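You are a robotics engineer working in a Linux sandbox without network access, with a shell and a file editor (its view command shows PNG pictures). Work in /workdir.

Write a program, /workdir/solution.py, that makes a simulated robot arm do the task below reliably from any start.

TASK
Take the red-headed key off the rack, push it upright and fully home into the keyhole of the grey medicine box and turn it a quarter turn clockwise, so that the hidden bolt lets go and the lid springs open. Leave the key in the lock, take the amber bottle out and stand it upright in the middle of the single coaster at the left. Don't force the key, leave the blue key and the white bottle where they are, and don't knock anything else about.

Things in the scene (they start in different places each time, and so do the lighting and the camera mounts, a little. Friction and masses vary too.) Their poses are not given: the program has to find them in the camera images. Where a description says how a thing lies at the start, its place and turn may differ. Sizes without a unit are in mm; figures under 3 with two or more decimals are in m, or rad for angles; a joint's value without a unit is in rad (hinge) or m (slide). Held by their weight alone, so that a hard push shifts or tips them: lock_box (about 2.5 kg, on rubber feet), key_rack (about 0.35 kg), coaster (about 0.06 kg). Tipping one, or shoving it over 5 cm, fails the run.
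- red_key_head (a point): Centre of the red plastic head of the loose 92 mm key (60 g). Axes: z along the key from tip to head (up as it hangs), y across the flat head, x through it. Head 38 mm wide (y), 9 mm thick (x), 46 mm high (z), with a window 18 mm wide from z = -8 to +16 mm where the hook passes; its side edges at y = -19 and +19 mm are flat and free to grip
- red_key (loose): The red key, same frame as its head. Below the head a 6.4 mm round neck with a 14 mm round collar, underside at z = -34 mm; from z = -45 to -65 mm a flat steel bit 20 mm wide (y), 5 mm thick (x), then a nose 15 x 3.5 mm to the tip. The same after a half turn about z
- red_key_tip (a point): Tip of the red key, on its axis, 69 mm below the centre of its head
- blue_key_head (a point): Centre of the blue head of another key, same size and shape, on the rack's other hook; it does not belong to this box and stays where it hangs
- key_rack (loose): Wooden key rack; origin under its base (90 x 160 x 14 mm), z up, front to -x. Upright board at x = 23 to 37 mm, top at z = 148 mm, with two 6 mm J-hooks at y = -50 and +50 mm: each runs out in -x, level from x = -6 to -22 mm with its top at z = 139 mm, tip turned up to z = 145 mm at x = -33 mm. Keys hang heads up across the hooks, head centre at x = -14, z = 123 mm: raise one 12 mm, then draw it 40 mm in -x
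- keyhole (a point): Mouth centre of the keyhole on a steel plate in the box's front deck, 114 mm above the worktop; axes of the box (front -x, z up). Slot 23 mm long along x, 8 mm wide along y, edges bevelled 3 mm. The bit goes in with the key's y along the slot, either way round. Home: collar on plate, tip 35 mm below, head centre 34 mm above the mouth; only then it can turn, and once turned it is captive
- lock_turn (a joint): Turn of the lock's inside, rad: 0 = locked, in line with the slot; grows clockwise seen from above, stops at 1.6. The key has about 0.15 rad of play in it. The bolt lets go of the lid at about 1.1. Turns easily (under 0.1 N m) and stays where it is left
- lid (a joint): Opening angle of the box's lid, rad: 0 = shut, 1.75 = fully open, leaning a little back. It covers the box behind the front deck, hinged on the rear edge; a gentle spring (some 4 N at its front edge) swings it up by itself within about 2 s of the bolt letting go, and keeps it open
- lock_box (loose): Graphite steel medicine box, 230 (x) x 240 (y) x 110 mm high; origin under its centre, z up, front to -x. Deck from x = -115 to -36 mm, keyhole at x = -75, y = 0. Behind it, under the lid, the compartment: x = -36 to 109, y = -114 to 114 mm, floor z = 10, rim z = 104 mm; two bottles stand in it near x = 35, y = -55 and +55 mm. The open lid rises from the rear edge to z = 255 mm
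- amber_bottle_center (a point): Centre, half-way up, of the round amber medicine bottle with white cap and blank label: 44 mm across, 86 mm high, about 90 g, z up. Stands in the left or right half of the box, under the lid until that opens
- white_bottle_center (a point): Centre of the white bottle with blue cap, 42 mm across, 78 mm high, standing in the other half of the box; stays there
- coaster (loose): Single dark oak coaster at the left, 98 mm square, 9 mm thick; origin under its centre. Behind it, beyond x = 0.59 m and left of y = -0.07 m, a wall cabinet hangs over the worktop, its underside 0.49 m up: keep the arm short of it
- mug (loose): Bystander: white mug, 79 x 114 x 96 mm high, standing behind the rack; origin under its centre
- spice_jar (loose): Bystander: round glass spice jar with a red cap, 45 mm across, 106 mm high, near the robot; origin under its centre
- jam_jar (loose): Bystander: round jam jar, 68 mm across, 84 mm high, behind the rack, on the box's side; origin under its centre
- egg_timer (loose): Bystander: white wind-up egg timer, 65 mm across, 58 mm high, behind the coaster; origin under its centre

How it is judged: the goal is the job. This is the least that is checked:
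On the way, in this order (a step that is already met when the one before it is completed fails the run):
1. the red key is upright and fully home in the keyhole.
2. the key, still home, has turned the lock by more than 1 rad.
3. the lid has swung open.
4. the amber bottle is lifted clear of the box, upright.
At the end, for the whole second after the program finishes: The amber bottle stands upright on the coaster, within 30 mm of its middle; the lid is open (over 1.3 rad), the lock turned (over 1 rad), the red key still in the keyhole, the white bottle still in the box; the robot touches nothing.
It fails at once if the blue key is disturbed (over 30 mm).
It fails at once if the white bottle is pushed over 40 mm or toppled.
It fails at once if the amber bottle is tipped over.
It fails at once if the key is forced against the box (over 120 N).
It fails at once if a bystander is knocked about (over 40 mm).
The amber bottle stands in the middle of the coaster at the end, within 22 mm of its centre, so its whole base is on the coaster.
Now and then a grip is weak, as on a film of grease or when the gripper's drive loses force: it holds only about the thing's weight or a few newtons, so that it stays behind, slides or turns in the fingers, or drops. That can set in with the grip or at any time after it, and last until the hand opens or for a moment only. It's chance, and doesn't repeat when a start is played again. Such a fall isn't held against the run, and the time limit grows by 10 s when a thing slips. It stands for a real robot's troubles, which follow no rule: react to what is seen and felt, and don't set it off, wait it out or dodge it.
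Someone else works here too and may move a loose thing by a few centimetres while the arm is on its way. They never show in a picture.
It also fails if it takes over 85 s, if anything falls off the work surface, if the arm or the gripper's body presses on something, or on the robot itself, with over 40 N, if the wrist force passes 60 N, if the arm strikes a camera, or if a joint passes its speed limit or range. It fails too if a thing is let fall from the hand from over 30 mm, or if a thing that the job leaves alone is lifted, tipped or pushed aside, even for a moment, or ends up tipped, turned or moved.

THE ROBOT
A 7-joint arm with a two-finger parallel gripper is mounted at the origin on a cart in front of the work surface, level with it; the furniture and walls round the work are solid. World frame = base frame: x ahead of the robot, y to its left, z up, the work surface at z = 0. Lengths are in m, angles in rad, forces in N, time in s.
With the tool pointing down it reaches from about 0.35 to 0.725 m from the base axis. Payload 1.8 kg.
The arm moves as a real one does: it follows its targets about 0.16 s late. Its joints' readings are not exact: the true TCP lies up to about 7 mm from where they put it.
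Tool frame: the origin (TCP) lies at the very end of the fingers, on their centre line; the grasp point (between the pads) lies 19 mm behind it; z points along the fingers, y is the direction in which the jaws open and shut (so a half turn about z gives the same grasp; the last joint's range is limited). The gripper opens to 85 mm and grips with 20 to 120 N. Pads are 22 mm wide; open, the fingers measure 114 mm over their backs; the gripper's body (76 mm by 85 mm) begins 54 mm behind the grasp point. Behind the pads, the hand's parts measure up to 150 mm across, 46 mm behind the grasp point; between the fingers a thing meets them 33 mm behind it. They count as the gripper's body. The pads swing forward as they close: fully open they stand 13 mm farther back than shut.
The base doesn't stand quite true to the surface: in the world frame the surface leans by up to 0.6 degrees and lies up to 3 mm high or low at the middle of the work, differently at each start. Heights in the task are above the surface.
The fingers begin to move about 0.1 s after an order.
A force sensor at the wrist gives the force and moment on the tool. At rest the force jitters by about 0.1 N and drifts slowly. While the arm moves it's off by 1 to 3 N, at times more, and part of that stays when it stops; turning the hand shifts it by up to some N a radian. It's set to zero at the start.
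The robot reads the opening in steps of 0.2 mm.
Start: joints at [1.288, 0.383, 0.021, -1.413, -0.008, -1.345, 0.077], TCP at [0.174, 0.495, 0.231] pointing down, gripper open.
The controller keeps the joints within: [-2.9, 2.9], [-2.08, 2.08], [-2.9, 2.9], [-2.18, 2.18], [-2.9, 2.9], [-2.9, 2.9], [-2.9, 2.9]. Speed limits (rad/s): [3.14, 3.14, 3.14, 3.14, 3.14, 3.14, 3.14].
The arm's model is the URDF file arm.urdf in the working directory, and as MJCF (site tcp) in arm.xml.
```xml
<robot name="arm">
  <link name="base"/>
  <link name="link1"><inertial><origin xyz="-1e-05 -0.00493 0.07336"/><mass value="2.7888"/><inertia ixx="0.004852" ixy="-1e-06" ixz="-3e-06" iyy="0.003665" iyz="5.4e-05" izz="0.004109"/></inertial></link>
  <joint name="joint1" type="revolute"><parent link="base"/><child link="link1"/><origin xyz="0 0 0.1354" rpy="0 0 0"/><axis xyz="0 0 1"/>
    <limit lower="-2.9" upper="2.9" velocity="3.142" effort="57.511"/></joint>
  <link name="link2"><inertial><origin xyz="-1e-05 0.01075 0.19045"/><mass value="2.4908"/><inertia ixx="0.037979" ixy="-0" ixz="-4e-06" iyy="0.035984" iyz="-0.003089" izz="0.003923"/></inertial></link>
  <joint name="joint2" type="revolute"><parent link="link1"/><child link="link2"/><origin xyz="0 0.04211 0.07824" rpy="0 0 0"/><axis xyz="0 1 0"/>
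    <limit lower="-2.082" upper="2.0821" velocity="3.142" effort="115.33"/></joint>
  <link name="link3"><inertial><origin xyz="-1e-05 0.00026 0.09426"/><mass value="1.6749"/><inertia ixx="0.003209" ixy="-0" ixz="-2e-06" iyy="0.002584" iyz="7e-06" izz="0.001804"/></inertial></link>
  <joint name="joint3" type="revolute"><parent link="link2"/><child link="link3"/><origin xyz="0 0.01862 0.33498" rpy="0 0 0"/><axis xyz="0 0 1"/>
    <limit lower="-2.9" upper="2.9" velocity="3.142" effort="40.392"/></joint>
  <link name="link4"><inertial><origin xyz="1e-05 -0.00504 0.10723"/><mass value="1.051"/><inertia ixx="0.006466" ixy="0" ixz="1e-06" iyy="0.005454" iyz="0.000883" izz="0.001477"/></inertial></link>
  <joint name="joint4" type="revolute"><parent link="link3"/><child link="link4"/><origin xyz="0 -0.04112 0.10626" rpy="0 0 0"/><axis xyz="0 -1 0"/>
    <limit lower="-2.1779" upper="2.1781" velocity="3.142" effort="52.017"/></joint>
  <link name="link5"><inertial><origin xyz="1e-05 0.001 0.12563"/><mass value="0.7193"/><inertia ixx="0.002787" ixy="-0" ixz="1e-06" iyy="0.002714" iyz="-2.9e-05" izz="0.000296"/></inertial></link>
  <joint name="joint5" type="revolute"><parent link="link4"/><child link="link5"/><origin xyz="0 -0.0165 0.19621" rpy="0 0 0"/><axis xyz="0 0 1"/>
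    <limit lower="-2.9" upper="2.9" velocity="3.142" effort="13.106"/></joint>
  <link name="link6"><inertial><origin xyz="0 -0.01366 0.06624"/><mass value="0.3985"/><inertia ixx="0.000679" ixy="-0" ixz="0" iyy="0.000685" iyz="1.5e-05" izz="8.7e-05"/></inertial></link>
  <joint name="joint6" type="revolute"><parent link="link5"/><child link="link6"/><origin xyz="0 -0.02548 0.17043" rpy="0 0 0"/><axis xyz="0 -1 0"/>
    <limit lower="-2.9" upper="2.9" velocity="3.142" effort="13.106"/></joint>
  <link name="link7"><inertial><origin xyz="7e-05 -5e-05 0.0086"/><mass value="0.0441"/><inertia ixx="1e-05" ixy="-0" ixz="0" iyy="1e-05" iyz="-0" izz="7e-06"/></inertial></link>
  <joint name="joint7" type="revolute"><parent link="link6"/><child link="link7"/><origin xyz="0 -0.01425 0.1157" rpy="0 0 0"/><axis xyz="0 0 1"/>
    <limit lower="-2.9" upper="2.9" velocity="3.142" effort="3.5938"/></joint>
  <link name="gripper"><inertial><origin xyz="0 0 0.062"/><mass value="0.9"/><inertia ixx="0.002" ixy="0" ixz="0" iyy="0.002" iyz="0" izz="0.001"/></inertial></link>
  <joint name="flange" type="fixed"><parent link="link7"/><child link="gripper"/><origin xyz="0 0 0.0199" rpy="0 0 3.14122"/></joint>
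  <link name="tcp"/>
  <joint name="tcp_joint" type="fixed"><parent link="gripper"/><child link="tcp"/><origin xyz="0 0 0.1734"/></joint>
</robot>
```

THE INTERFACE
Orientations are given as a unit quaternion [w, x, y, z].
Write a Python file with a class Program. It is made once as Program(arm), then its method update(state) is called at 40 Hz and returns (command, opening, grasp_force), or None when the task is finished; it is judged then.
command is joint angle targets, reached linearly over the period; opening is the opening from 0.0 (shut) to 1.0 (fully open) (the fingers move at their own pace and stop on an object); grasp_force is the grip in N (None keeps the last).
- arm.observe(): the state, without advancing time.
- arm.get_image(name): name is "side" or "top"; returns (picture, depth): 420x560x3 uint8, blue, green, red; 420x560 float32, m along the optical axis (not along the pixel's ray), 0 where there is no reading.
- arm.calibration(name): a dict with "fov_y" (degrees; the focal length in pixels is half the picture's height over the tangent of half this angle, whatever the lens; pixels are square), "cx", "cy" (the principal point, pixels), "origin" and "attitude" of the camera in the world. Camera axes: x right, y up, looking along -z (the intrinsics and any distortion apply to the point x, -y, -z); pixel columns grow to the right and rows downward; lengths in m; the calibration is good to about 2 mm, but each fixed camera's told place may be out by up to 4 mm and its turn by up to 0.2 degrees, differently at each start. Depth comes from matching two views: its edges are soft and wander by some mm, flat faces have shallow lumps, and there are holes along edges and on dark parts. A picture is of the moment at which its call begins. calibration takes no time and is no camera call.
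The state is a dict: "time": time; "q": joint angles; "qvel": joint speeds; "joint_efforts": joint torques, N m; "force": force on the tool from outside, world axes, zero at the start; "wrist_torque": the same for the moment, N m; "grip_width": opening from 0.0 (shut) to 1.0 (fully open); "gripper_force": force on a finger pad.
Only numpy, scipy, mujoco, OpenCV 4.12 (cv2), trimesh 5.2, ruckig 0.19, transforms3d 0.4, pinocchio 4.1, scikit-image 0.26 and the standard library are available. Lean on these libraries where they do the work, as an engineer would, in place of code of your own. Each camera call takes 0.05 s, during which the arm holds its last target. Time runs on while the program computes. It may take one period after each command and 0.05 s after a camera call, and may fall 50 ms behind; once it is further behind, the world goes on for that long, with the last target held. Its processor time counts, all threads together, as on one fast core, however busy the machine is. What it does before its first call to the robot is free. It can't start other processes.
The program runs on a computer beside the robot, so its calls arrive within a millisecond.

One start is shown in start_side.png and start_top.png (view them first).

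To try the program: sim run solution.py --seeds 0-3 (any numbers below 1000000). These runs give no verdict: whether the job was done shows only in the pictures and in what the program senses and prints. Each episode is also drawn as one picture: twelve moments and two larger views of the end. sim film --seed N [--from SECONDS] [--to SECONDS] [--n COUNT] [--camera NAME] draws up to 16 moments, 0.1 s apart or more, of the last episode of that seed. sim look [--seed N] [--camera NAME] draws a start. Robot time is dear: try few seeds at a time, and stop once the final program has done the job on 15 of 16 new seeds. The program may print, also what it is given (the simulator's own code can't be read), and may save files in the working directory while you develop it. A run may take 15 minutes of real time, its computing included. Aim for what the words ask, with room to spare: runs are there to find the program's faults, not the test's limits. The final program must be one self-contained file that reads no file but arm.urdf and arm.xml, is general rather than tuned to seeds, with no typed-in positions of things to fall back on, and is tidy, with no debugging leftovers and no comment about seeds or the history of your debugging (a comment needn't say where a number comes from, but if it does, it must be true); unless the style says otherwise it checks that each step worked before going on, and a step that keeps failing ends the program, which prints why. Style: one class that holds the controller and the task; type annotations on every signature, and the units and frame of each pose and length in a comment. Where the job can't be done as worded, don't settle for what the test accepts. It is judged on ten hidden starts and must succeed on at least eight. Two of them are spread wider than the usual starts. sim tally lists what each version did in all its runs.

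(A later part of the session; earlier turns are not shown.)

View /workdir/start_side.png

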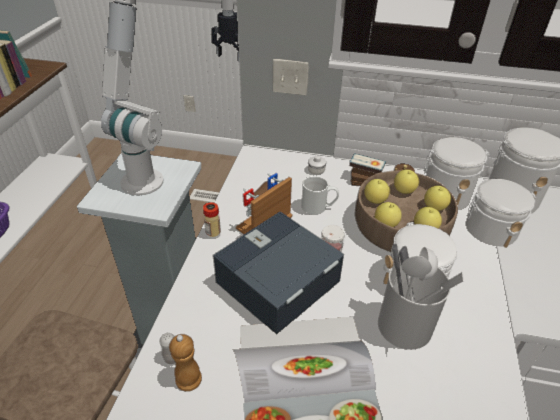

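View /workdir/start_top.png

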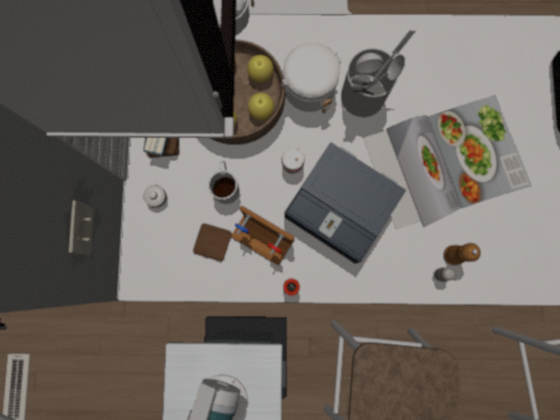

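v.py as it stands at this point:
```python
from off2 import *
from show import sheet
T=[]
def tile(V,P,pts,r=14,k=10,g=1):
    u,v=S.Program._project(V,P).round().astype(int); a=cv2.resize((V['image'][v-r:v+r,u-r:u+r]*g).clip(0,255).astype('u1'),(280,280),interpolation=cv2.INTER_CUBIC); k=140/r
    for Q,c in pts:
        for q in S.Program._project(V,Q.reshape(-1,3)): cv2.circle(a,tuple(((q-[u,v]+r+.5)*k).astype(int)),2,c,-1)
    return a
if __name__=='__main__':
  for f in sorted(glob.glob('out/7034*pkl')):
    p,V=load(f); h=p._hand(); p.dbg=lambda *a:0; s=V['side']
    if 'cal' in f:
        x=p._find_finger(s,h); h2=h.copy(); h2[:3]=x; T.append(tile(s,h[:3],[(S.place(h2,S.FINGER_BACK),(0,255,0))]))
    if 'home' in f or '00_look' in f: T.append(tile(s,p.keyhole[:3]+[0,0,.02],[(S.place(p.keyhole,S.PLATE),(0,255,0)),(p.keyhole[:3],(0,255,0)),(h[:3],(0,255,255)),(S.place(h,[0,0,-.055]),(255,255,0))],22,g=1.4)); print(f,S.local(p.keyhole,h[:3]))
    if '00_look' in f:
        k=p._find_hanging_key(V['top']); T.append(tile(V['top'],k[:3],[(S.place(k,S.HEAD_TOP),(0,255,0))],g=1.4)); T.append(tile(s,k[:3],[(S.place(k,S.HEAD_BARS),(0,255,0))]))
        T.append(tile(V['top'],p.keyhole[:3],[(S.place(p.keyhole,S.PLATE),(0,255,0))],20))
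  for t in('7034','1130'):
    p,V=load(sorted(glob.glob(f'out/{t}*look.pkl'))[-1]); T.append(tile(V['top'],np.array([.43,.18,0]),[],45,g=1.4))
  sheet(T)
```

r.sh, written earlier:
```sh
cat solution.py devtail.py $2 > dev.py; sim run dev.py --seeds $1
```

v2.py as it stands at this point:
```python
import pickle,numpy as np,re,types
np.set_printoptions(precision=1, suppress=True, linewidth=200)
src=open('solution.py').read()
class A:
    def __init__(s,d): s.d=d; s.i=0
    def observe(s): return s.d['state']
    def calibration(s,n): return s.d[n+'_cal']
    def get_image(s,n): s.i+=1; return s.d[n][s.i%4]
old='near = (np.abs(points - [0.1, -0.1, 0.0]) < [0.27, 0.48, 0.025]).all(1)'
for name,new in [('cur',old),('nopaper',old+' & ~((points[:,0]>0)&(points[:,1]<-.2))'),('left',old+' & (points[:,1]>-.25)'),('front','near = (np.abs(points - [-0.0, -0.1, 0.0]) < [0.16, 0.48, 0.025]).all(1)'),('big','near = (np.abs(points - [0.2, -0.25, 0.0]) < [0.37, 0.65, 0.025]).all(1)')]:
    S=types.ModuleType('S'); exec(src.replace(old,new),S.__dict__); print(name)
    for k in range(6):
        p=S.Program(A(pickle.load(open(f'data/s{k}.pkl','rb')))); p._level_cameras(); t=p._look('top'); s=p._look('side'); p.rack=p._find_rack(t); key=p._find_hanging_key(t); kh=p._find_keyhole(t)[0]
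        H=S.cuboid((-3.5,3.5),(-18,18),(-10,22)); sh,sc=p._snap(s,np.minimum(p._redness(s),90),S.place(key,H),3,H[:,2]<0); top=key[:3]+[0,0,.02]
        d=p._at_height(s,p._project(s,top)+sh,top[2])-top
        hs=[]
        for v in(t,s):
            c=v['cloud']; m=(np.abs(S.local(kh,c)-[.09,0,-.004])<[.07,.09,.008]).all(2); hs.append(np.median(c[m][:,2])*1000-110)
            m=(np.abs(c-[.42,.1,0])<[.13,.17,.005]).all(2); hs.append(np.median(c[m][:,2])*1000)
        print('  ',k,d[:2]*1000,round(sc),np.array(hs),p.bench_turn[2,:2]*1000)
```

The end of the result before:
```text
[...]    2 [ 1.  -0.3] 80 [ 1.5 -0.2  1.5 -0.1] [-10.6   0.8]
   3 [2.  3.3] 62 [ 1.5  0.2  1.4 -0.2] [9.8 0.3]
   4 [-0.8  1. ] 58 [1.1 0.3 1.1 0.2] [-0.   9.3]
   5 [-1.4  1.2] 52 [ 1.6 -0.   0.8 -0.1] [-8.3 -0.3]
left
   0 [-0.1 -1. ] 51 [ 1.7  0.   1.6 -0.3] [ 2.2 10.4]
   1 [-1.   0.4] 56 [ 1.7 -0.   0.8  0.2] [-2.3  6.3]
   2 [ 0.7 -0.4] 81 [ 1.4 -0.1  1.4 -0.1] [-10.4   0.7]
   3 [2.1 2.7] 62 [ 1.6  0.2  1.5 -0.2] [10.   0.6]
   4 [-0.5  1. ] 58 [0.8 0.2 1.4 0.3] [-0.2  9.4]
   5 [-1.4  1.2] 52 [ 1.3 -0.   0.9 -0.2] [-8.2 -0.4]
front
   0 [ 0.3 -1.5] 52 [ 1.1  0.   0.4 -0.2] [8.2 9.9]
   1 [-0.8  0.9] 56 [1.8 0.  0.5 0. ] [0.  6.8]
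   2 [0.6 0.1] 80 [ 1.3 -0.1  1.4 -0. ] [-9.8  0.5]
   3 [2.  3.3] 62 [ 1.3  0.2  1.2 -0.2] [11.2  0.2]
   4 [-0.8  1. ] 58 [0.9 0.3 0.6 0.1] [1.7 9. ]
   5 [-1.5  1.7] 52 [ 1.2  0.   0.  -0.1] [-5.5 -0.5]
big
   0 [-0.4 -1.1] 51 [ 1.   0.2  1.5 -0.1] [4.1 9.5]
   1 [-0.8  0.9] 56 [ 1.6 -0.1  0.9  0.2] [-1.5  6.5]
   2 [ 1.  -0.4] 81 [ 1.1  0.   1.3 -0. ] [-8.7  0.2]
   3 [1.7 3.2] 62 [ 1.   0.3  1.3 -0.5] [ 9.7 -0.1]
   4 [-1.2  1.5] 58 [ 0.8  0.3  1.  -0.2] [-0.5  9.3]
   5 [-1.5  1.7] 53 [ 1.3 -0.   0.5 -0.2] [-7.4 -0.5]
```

```bash
cd /workdir; python3 - <<'E'
s=open('v2.py').read()
s=s.replace("for name,new in [","for name,new in [x for x in [").replace(""".all(1)')]:""",""".all(1)')] if x[0] in('nopaper',)]:""")
s=s.replace("m=(np.abs(c-[.42,.1,0])<[.13,.17,.005]).all(2); hs.append(np.median(c[m][:,2])*1000)","""L=S.local(kh,c); L[...,1]=abs(L[...,1]); m=(np.abs(L-[0,.065,-.004])<[.025,.03,.008]).all(2); hs.append(np.median(c[m][:,2])*1000-110)
            m=(np.abs(L-[-.08,.05,-.114])<[.025,.12,.006]).all(2); hs.append(np.median(c[m][:,2])*1000 if m.any() else np.nan)""")
exec(s)
E
python3 - <<'E'
import numpy as np
np.set_printoptions(precision=2,suppress=True,linewidth=200)
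for t in('7034','1130'):
  L=np.load(f'/workdir/out/{t}_log.npy')
  for r in L[(L[:,0]>4.7)&(L[:,0]<5.7)][::2]: print(r[0].round(2),r[3]*1000,(r[9]*1000).round(2),r[15].round(1))
E
```

```text
nopaper
   0 [-0.  -1.5] 51 [ 1.4  0.6 -0.5  2.   0.8  0.1] [ 2.3 10.4]
   1 [-1.   0.4] 56 [ 1.9  0.7 -0.   1.1 -0.5  0.8] [-2.   6.9]
   2 [ 1.  -0.3] 80 [ 1.5 -0.1  0.1  1.5  0.2 -1.1] [-10.6   0.8]
   3 [2.  3.3] 62 [ 1.5 -1.  -0.2  1.4  0.9  0.1] [9.8 0.3]
   4 [-0.8  1. ] 58 [ 1.1 -0.3  0.5  1.1  0.3 -0.8] [-0.   9.3]
   5 [-1.4  1.2] 52 [ 1.6  0.4  0.5  0.8  0.7 -0.4] [-8.3 -0.3]
4.72 122.52245663795263 125.78 0.4
4.78 121.54957041272097 124.91 0.5
4.82 120.56660141455642 123.98 0.0
4.88 119.59633195414463 123.03 0.5
4.92 118.60672578782598 122.06 -0.1
4.97 117.62175065694913 121.1 0.5
5.03 116.64611602056907 120.12 0.3
5.08 115.64611602056907 119.11 0.1
5.12 114.66835619884449 118.15 0.5
5.18 113.70861558002886 117.17 0.4
5.22 112.71452462688693 116.19 0.3
5.28 112.49453950179628 115.76 4.2
5.32 112.5313167038692 115.7 7.7
5.38 112.68303997216074 115.66 9.2
5.42 112.90498048395088 115.65 10.4
5.48 113.16665251806909 115.64 11.2
5.52 113.45200949283276 115.62 11.5
5.68 108.17922728468476 109.98 11.4
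4.72 125.041429690952 127.16 -0.2
4.77 124.1433856640683 126.88 0.4
4.82 123.29318612280592 126.23 0.4
4.87 122.43202717377802 125.47 0.4
4.92 121.49736524773725 124.64 0.0
4.97 120.5347838130375 123.76 -0.2
5.02 119.55499829601513 122.89 -0.2
5.07 118.55499829601513 121.97 -0.5
5.12 117.56023787604929 121.02 -0.5
5.17 116.56446431143837 120.05 -0.5
5.22 115.56993000222548 119.07 -0.4
5.27 114.60513919302348 118.08 0.1
5.32 114.51580894937774 117.8 4.0
5.37 114.54878412799098 117.74 6.5
5.42 114.68238877565214 117.71 8.4
5.47 114.85599323994947 117.7 8.9
5.52 115.05670690471635 117.69 9.3
5.67 107.7294053574458 110.0 9.7
```

```bash
cd /workdir; cat > v2.py <<'E'
from v import *
T=[]
ring=lambda r,z:np.array([(r*np.cos(a),r*np.sin(a),z) for a in np.arange(32)*np.pi/16])
C=np.vstack([ring(.0375,.173),ring(.0375,.125)])
for o in('out','out1'):
 for F in sorted(glob.glob(f'{o}/*02_cal.pkl')):
    p,V=load(F); p.dbg=lambda *a:0; h=p._hand(); h[:3]=p._find_finger(V['side'],h); t=V['top']
    ch=-np.minimum(2*t['image'][...,2]-t['image'][...,0],.6*t['white']); inner=(C[:,1]>.001)|(abs(C[:,0])<.016)
    sh,sc=p._snap(t,ch,S.place(h,C),4,inner); m=S.place(h,[0,0,.15]); d=p._at_height(t,p._project(t,m)+sh,m[2])-m; print(F,d*1000,sc)
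    T.append(tile(t,m,[(S.place(h,C[~inner])+d,(0,255,0))],28,g=2))
    if len(T)<6:T.append(tile(V['side'],m,[(S.place(h,C),(0,255,0))],28,g=2))
sheet(T)
E
python3 v2.py
```

View /workdir/pics/a.png

```text
out/0753_02_cal.pkl [-1.7054  1.0555  0.    ] 31.524856567382812
out/1130_02_cal.pkl [3.4015 1.0162 0.    ] 36.538455963134766
out/1500_02_cal.pkl [3.7495 2.7515 0.    ] 39.06135940551758
out/7034_02_cal.pkl [ 0.395  -1.2517  0.    ] 41.98653030395508
out1/0753_02_cal.pkl [ 0.1848 -2.1302  0.    ] 21.03020477294922
out1/1278_02_cal.pkl [ 3.1309 -1.2066  0.    ] 33.88101577758789
out1/1500_02_cal.pkl [ 2.7477 -1.1183 -0.    ] 47.722286224365234
out1/7034_02_cal.pkl [ 0.3895 -1.4667 -0.    ] 39.64860534667969
```

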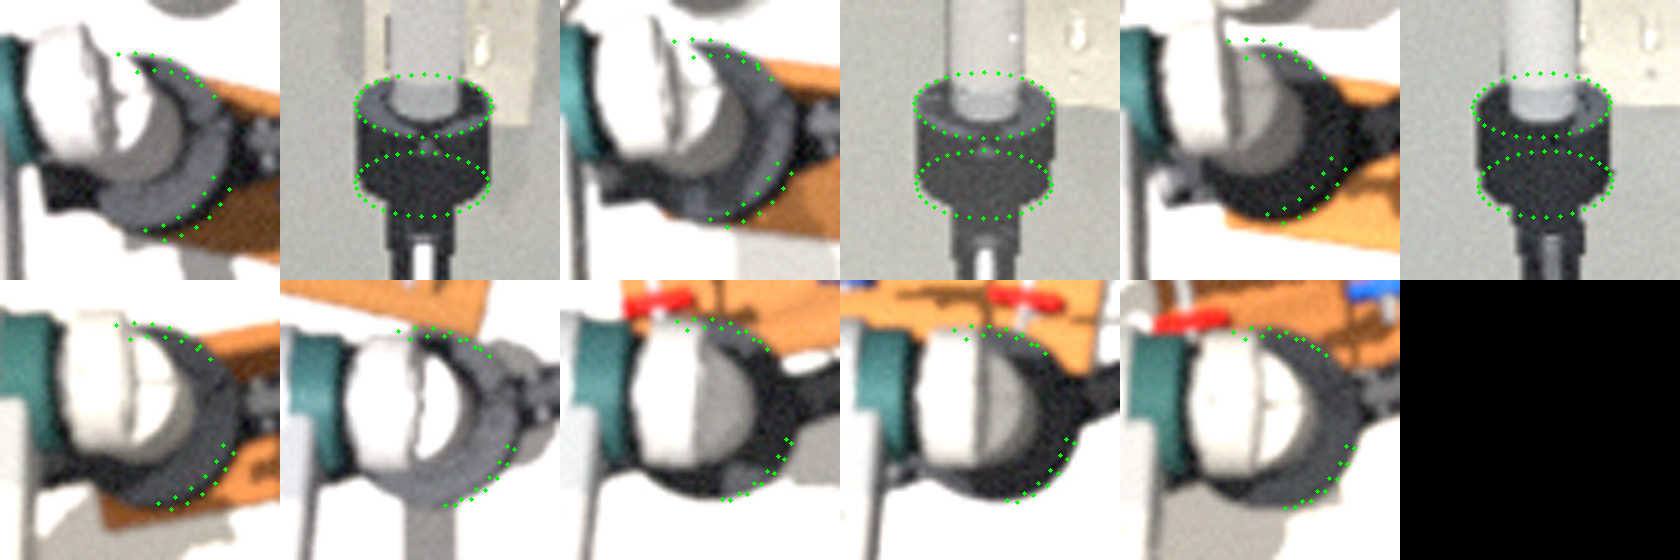

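```bash
cd /workdir; python3 - <<'E'
import numpy as np
np.set_printoptions(precision=2,suppress=True,linewidth=200)
for t,a in(('7034',11.6),('1500',12.1)):
  L=np.load(f'/workdir/out/{t}_log.npy')
  for r in L[(L[:,0]>a)&(L[:,0]<a+(2.6 if t=='7034' else 1))][::2]: print(r[0].round(2),r[1:4]*1000,(r[7:13]-r[1:7])*1000,r[13:21])
E
sim film --seed 1 --from 11.7 --to 13.5 --n 4 --camera top
```

```text
11.62 [423.85  16.55 109.  ] [-0.11 -0.    2.38  0.08  0.51 -0.09] [-2.86 -0.47 -0.18 -0.01  0.02  0.   63.92  0.  ]
11.68 [423.85  16.55 109.  ] [-0.05 -0.02  1.41  0.14  0.29 -0.17] [-2.77 -0.66 -0.16 -0.01  0.01 -0.01 63.92  0.  ]
11.72 [423.85  16.55 109.  ] [-0.02 -0.03  0.85  0.14  0.1  -0.23] [-2.81 -0.56  0.16 -0.02  0.   -0.01 63.92  0.  ]
11.78 [423.85  16.55 109.  ] [ 0.02 -0.04  0.53  0.18 -0.06 -0.29] [-2.57 -0.05 -0.05 -0.01 -0.    0.01 63.92  0.  ]
11.92 [423.85  16.55 109.  ] [ 0.05 -0.04  0.18  0.19 -0.24 -0.3 ] [-2.66 -0.33  0.18  0.    0.03 -0.   63.92  0.  ]
11.98 [423.85  16.55 109.  ] [ 0.04 -0.04  0.13  0.2  -0.19 -0.31] [-2.76 -0.43  0.06 -0.    0.01 -0.01 63.92  0.  ]
12.02 [423.85  16.55 109.  ] [ 0.03 -0.05  0.12  0.22 -0.17 -0.34] [-2.48 -0.48 -0.04 -0.    0.02 -0.01 58.25  0.  ]
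12.08 [423.85  16.55 109.  ] [-0.02 -0.    0.09  0.27 -0.05 -0.12] [-2.26 -0.69  1.49  0.17  0.07 -0.02 50.87  0.97]
12.12 [423.85  16.55 109.  ] [-0.34  0.73  0.03  0.19  0.61  1.44] [-2.45  0.21  0.2   0.07  0.04  0.   43.5   0.22]
12.18 [423.85  16.55 109.  ] [-0.35  0.89  0.45  3.4   0.98 -0.54] [-2.91  0.29  2.47  0.04  0.02 -0.01 37.25 80.55]
12.22 [423.85  16.55 109.  ] [-0.33  0.91  0.39  7.75  1.86 -3.48] [-2.56 -0.5   5.3  -0.08  0.01 -0.   37.25 77.52]
12.28 [423.85  16.55 109.  ] [-0.36  1.11  0.38  4.57  1.26 -1.13] [-2.68  0.02  5.22  0.06  0.04 -0.01 37.25 77.99]
12.32 [423.85  16.55 109.02] [-0.36  1.13  0.34  3.36  0.98 -0.26] [-2.6   0.1   5.19  0.07  0.02 -0.01 37.25 77.97]
12.38 [423.85  16.55 109.54] [-0.36  1.12 -0.16  4.01  1.09 -0.73] [-2.78 -0.27  4.9   0.05  0.02 -0.   37.25 77.99]
12.42 [423.85  16.55 111.02] [-0.36  1.13 -1.64  3.99  1.15 -0.8 ] [-2.79 -0.21  5.35  0.04  0.02 -0.01 37.25 78.  ]
12.48 [423.85  16.55 113.39] [-0.37  1.14 -4.04  2.79  0.99  0.01] [-2.76  0.1   5.6   0.08  0.02 -0.01 37.25 78.01]
12.52 [423.85  16.55 116.22] [-0.38  1.15 -6.87  2.18  0.89  0.47] [-2.72  0.21  5.79  0.12 -0.   -0.01 37.25 78.04]
12.58 [423.85  16.55 118.88] [-0.38  1.16 -9.51  1.84  0.66  0.7 ] [-2.45  0.34  4.87  0.11  0.01  0.   37.25 77.96]
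12.62 [423.85  16.55 120.85] [ -1.86   0.99 -11.11   1.13   4.98   1.5 ] [-2.53 -0.32 -0.58 -0.01 -0.01  0.01 37.25 78.11]
12.68 [423.85  16.55 121.82] [ -4.08   0.83 -10.63  -0.3   11.5    3.17] [-2.86  0.39  0.2   0.01  0.03 -0.01 37.25 78.13]
12.72 [423.85  16.55 122.  ] [-4.31  0.27 -8.33 -0.13 12.47  2.17] [-3.58 -1.03  0.16 -0.01  0.04  0.   37.25 78.13]
12.78 [423.85  16.55 122.  ] [-2.92  0.6  -5.93 -1.15  8.25  2.83] [-2.92 -0.15  0.2   0.04  0.03 -0.01 37.25 78.18]
12.82 [423.85  16.55 122.  ] [-1.75  0.94 -4.08 -1.08  4.63  2.89] [-2.68  0.37  0.01  0.03  0.02 -0.01 37.25 78.18]
12.88 [423.85  16.55 122.  ] [-0.97  1.09 -2.87 -1.73  2.06  3.28] [-2.34  0.51 -0.71  0.09  0.02  0.   37.25 78.18]
12.92 [423.85  16.55 122.  ] [-0.81  1.16 -2.08 -1.9   1.48  3.46] [-2.3   0.55 -0.28  0.13  0.04 -0.01 37.25 78.19]
12.98 [423.54  17.1  122.  ] [-0.44  0.63 -1.56 -1.91  1.27  3.54] [-2.55  0.69 -0.6   0.15  0.05 -0.01 37.25 78.19]
13.02 [422.95  17.61 122.  ] [ 0.19 -0.06 -1.17 -1.17  1.29  2.7 ] [-3.12  0.68 -0.46  0.14  0.06  0.   37.25 78.19]
13.08 [422.09  18.07 122.  ] [ 1.1  -0.67 -0.86 -1.26  0.96  2.06] [-2.86  0.96 -0.61  0.14  0.04 -0.01 37.25 78.19]
13.12 [420.95  18.48 122.  ] [ 2.29 -1.12 -0.51 -1.82  0.28  1.79] [-2.64  1.   -0.51  0.13  0.06 -0.01 37.25 78.19]
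13.18 [419.54  18.85 122.  ] [ 3.81 -1.5  -0.01 -2.53 -0.85  1.49] [-2.89  1.01 -0.64  0.16  0.05 -0.   37.25 78.19]
13.22 [418.06  19.2  122.  ] [ 5.39 -1.87  0.7  -2.28 -2.06  0.39] [-2.44  0.39 -0.67  0.11  0.03 -0.01 37.25 78.18]
13.28 [416.58  19.55 122.  ] [ 7.04 -2.15  1.42 -1.55 -4.46 -1.  ] [-2.3   0.64 -0.4   0.1   0.02  0.   37.25 78.19]
13.32 [415.2   19.31 122.  ] [ 7.58 -1.97  1.61 -0.44 -5.16 -2.64] [-1.83  0.42 -0.68  0.05 -0.02 -0.01 37.25 78.2 ]
13.38 [413.82  19.08 122.  ] [ 7.16 -1.62  1.42 -0.06 -3.98 -3.05] [-2.5   0.21 -0.28 -0.    0.01  0.01 37.25 78.21]
13.42 [412.44  18.84 122.  ] [ 6.73 -0.8   1.14  0.08 -3.21 -2.23] [-2.45 -0.38 -0.87  0.01  0.02 -0.02 37.25 78.21]
13.48 [411.06  18.6  122.  ] [ 6.38 -0.24  0.91  0.7  -2.54 -2.  ] [-3.05 -0.31 -0.29  0.02  0.01 -0.01 37.25 78.21]
13.52 [409.68  18.36 122.  ] [ 6.1  -0.02  0.74  1.3  -1.93 -2.16] [-2.54 -0.26 -1.09 -0.02  0.   -0.03 37.25 78.21]
13.58 [408.3   18.12 122.  ] [ 5.86  0.38  0.57  1.35 -1.54 -1.61] [-2.75 -0.47 -0.35 -0.01  0.02 -0.01 37.25 78.21]
13.62 [406.92  17.88 122.  ] [ 5.63  0.83  0.42  1.17 -1.22 -0.81] [-2.33 -0.16 -0.49  0.01  0.02 -0.01 37.25 78.21]
13.68 [405.54  17.64 122.  ] [ 5.49  0.99  0.33  1.34 -0.94 -0.75] [-2.46 -0.39 -0.47  0.    0.01  0.   37.25 78.21]
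13.72 [404.16  17.41 122.  ] [ 5.4   1.04  0.26  1.3  -0.74 -0.78] [-2.55 -0.24 -0.88  0.    0.01 -0.01 37.25 78.21]
13.78 [402.78  17.17 122.  ] [ 5.26  1.18  0.2   0.65 -0.6  -0.25] [-2.28 -0.22 -0.59  0.01  0.02 -0.01 37.25 78.21]
13.82 [401.4   16.93 122.  ] [ 5.2   1.06  0.18  0.44 -0.48 -0.49] [-2.   -0.25 -1.3   0.02  0.02 -0.   37.25 78.21]
13.88 [400.02  16.69 122.  ] [ 5.13  0.98  0.16  0.45 -0.37 -0.57] [-2.19 -0.4  -0.39  0.01  0.02 -0.01 37.25 78.21]
13.92 [398.64  16.45 122.  ] [ 5.07  1.09  0.13  0.44 -0.33 -0.29] [-2.69  0.06 -0.62 -0.01  0.03 -0.01 37.25 78.21]
13.98 [397.26  16.21 122.  ] [ 5.02  1.15  0.1   0.54 -0.25 -0.19] [-2.43 -0.02 -0.2   0.    0.   -0.01 37.25 78.21]
14.02 [395.88  15.97 122.  ] [ 5.    1.16  0.1   0.8  -0.23 -0.29] [-2.58 -0.5  -0.76  0.01  0.01 -0.01 37.25 78.21]
14.08 [394.5   15.74 122.  ] [ 4.97  1.21  0.08  0.9  -0.18 -0.25] [-2.41 -0.06 -0.37 -0.01  0.01  0.   37.25 78.21]
14.12 [393.13  15.5  122.  ] [ 4.95  1.33  0.08  1.09 -0.17 -0.13] [-2.37 -0.05 -0.49  0.01  0.02 -0.   37.25 78.21]
14.18 [391.75  15.26 122.  ] [ 4.93  1.39  0.06  1.31 -0.14 -0.13] [-2.11 -0.01  0.32 -0.01  0.01  0.   37.25 78.21]
12.12 [442.62 -44.04 109.  ] [-0.06  0.08  3.07 -0.15  0.51 -0.09] [-0.86 -0.6  -0.84 -0.01 -0.01 -0.01 63.92  0.  ]
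12.18 [442.62 -44.04 109.  ] [-0.04 -0.02  1.82 -0.1   0.37 -0.29] [-0.95 -0.34 -0.46 -0.02  0.02 -0.01 63.92  0.  ]
12.22 [442.62 -44.04 109.  ] [ 0.   -0.07  1.08 -0.1   0.14 -0.33] [-0.62 -1.05 -0.13  0.   -0.   -0.02 63.92  0.  ]
12.28 [442.62 -44.04 109.  ] [ 0.05  0.02  0.64 -0.2  -0.04 -0.1 ] [-1.08 -0.94  0.06 -0.01  0.02  0.01 63.92  0.  ]
12.42 [442.62 -44.04 109.  ] [ 0.09  0.03  0.19  0.02 -0.27 -0.06] [-1.02 -0.4   0.   -0.    0.01 -0.01 63.92  0.  ]
12.48 [442.62 -44.04 109.  ] [ 0.08  0.03  0.14  0.02 -0.25 -0.01] [-1.19 -0.76  0.07 -0.01  0.01 -0.01 63.92  0.  ]
12.52 [442.62 -44.04 109.  ] [ 0.09 -0.03  0.12  0.14 -0.29 -0.17] [-0.88 -0.94  0.1  -0.01  0.   -0.01 61.65  0.  ]
12.58 [442.62 -44.04 109.  ] [ 0.05  0.03  0.09  0.05 -0.15 -0.03] [-0.89 -0.7  -0.07 -0.01  0.01 -0.03 54.65  0.  ]
12.62 [442.62 -44.04 109.  ] [ 0.03  0.07  0.05  0.01 -0.06  0.08] [-1.1  -0.74  0.03 -0.01  0.01 -0.01 47.28  0.  ]
12.68 [442.62 -44.04 109.  ] [ 0.02  0.02  0.04  0.11 -0.05 -0.06] [-1.13 -0.79  0.06 -0.01 -0.   -0.02 39.71  0.  ]
12.72 [442.62 -44.04 109.  ] [ 0.06 -0.03  0.28  0.55 -0.47 -0.45] [-0.88 -0.78  2.43  0.01 -0.03 -0.02 36.5  79.5 ]
12.78 [442.62 -44.04 109.  ] [ 0.07 -0.05  0.25  0.26 -0.33 -0.29] [-0.89 -0.15  2.73  0.03 -0.01 -0.01 36.5  79.51]
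12.82 [442.62 -44.04 109.  ] [ 0.07 -0.04  0.23  0.29 -0.19 -0.3 ] [-1.18 -0.27  3.93  0.07  0.   -0.02 36.5  79.52]
12.88 [442.62 -44.04 109.18] [ 0.06 -0.04  0.06  0.43 -0.18 -0.4 ] [-1.33 -0.27  3.74  0.05  0.02 -0.03 36.5  79.51]
12.92 [442.62 -44.04 110.15] [ 0.07 -0.05 -0.91  0.28 -0.23 -0.32] [-1.36 -0.33  3.55  0.08  0.01  0.01 36.5  79.52]
12.98 [442.62 -44.04 112.12] [ 0.06 -0.05 -2.88  0.31 -0.22 -0.33] [-1.42 -0.36  3.53  0.06  0.01 -0.02 36.5  79.52]
13.02 [442.62 -44.04 114.78] [ 0.06 -0.03 -5.55  0.39 -0.2  -0.36] [-1.27 -0.38  3.71  0.06  0.02 -0.02 36.5  79.52]
13.08 [442.62 -44.04 117.61] [-0.1  -0.06 -8.33  0.58  0.42 -0.62] [ 0.18 -0.57  3.05  0.05 -0.14 -0.03 36.5  79.52]
picture: /workdir/pics/part_0_1.png
```

View /workdir/pics/part_0_1.png

```bash
cd /workdir; cat > exp.py <<'E'
def _unhook_key(s, key):
    g = s._hand_for(key, SQUARE_HOLD)
    for o,dz,yaw,dy in [(0,.09,0,0),(.064,.09,0,0),(0,.09,1.57,0),(0,.09,-1.57,0),(0,.09,0,.03),(0,.09,0,0),(0,.09,0,-.03),(0,.09,0,0),(0,.05,0,0)]:
        s.opening=o; p=shifted(g,y=dy,z=dz); p[3]=s._facing_side_camera(p)+yaw
        yield from s._move(p); yield from s._wait(.5); h=s._hand()
        s.dbg(o,dz,yaw,dy,(s._find_finger(s._look('side'),h)-h[:3]) if not o and not yaw else '',shot='exp')
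    for sgn in (1,-1):
        p=shifted(s.rack,.03,sgn*.105,.135)
        yield from s._move(shifted(s.target,z=.2-s.target[2]),shifted(p,z=.06),p); yield from s._tare()
        for i in range(300):
            if s._moment()>.12: break
            s.target=shifted(s.target,y=-sgn*.0001); yield
        s.dbg('board end',sgn,local(s.rack,s._hand()[:3]))
        yield from s._move(p)
    p=shifted(s.rack,.03,0,.165)
    yield from s._move(shifted(s.target,z=.06),shifted(p,z=.03),p); yield from s._tare(); yield from s._press(.13,3,.01); s.dbg('board top',s._hand()[2])
    yield from s._move(p)
    raise SystemError
Program._unhook_key=_unhook_key
E
mv out out2; mkdir out; sh r.sh 1 exp.py | grep -v score
```

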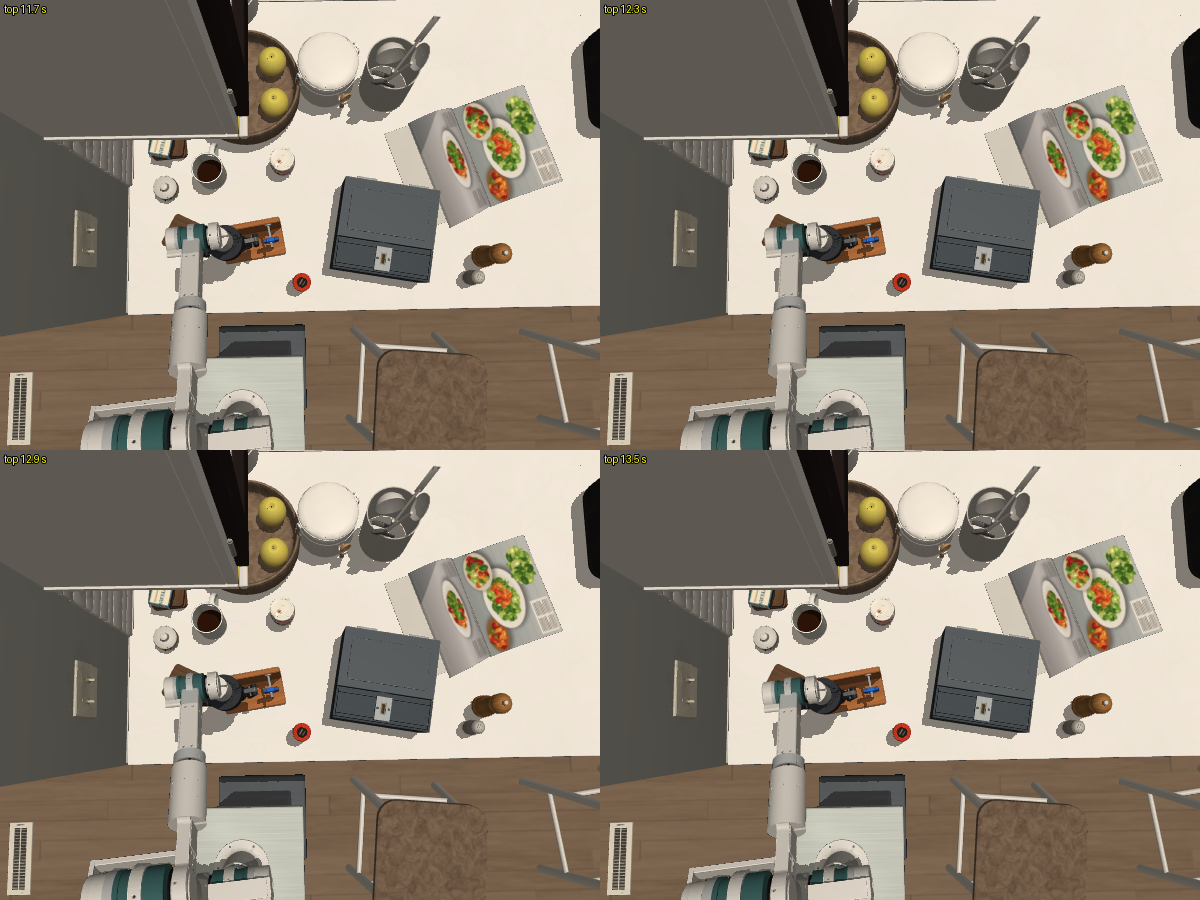

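```text
seed 1: ran (39.1 s)
  peaks (forces smoothed over 0.04 s; joint_speed as a share of its limit): {'wrist_N': 11.32, 'joint_speed': 0.63}
  printed:
    Traceback (most recent call last):
      File "/workdir/dev.py", line 941, in update
        try: r = super().update(st)
                 ~~~~~~~~~~~~~~^^^^
      File "/workdir/dev.py", line 147, in update
        next(self.script)
        ~~~~^^^^^^^^^^^^^
      File "/workdir/dev.py", line 170, in _job
        self.unlocked = self.unlocked or (yield from self._unlock())
                                          ^^^^^^^^^^^^^^^^^^^^^^^^^
      File "/workdir/dev.py", line 243, in _unlock
        yield from self._unhook_key(key)
      File "/workdir/dev.py", line 966, in _unhook_key
        raise SystemError
    SystemError
    tag 7034
    0.0 register [-0.0048  0.0051] 71.6324
    2.4 survey [ 0.3908 -0.3531  0.114  -0.1698] False [ 0.4442 -0.0273  0.      0.1713]
    5.5 box gone 0
    5.5 touch 0.0056 [-1.3692  1.0954 11.1741  0.2004  0.2566 -0.0012]
    7.2 finger (-0.0007+0.0086j)
    9.1 finger (-0.0031+0.0132j)
    9.1 in lock [ 0.0007 -0.0023] 0.5354 0.0821
    9.1 hanging [-0.0126  0.0467  0.123 ] 60.0045 43
    10.2 0 0.09 0 0 [ 0.0004 -0.0021  0.    ]
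    11.1 0.064 0.09 0 0 
    13.2 0 0.09 1.57 0 
    16.8 0 0.09 -1.57 0 
    18.9 0 0.09 0 0.03 [ 0.0005 -0.0027  0.    ]
    20.1 0 0.09 0 0 [-0.0002 -0.0022 -0.    ]
    21.2 0 0.09 0 -0.03 [-0.0001 -0.0026 -0.    ]
    22.3 0 0.09 0 0 [-0.0002 -0.0006  0.    ]
    23.5 0 0.05 0 0 [-0.0004 -0.0027  0.    ]
    27.5 board end 1 [0.0298 0.0976 0.1348]
    33.2 board end -1 [ 0.0299 -0.0925  0.1351]
    37.5 board top 0.1478
seed 1 drawn, picture: /workdir/pics/film_20_1.png
1 run
```

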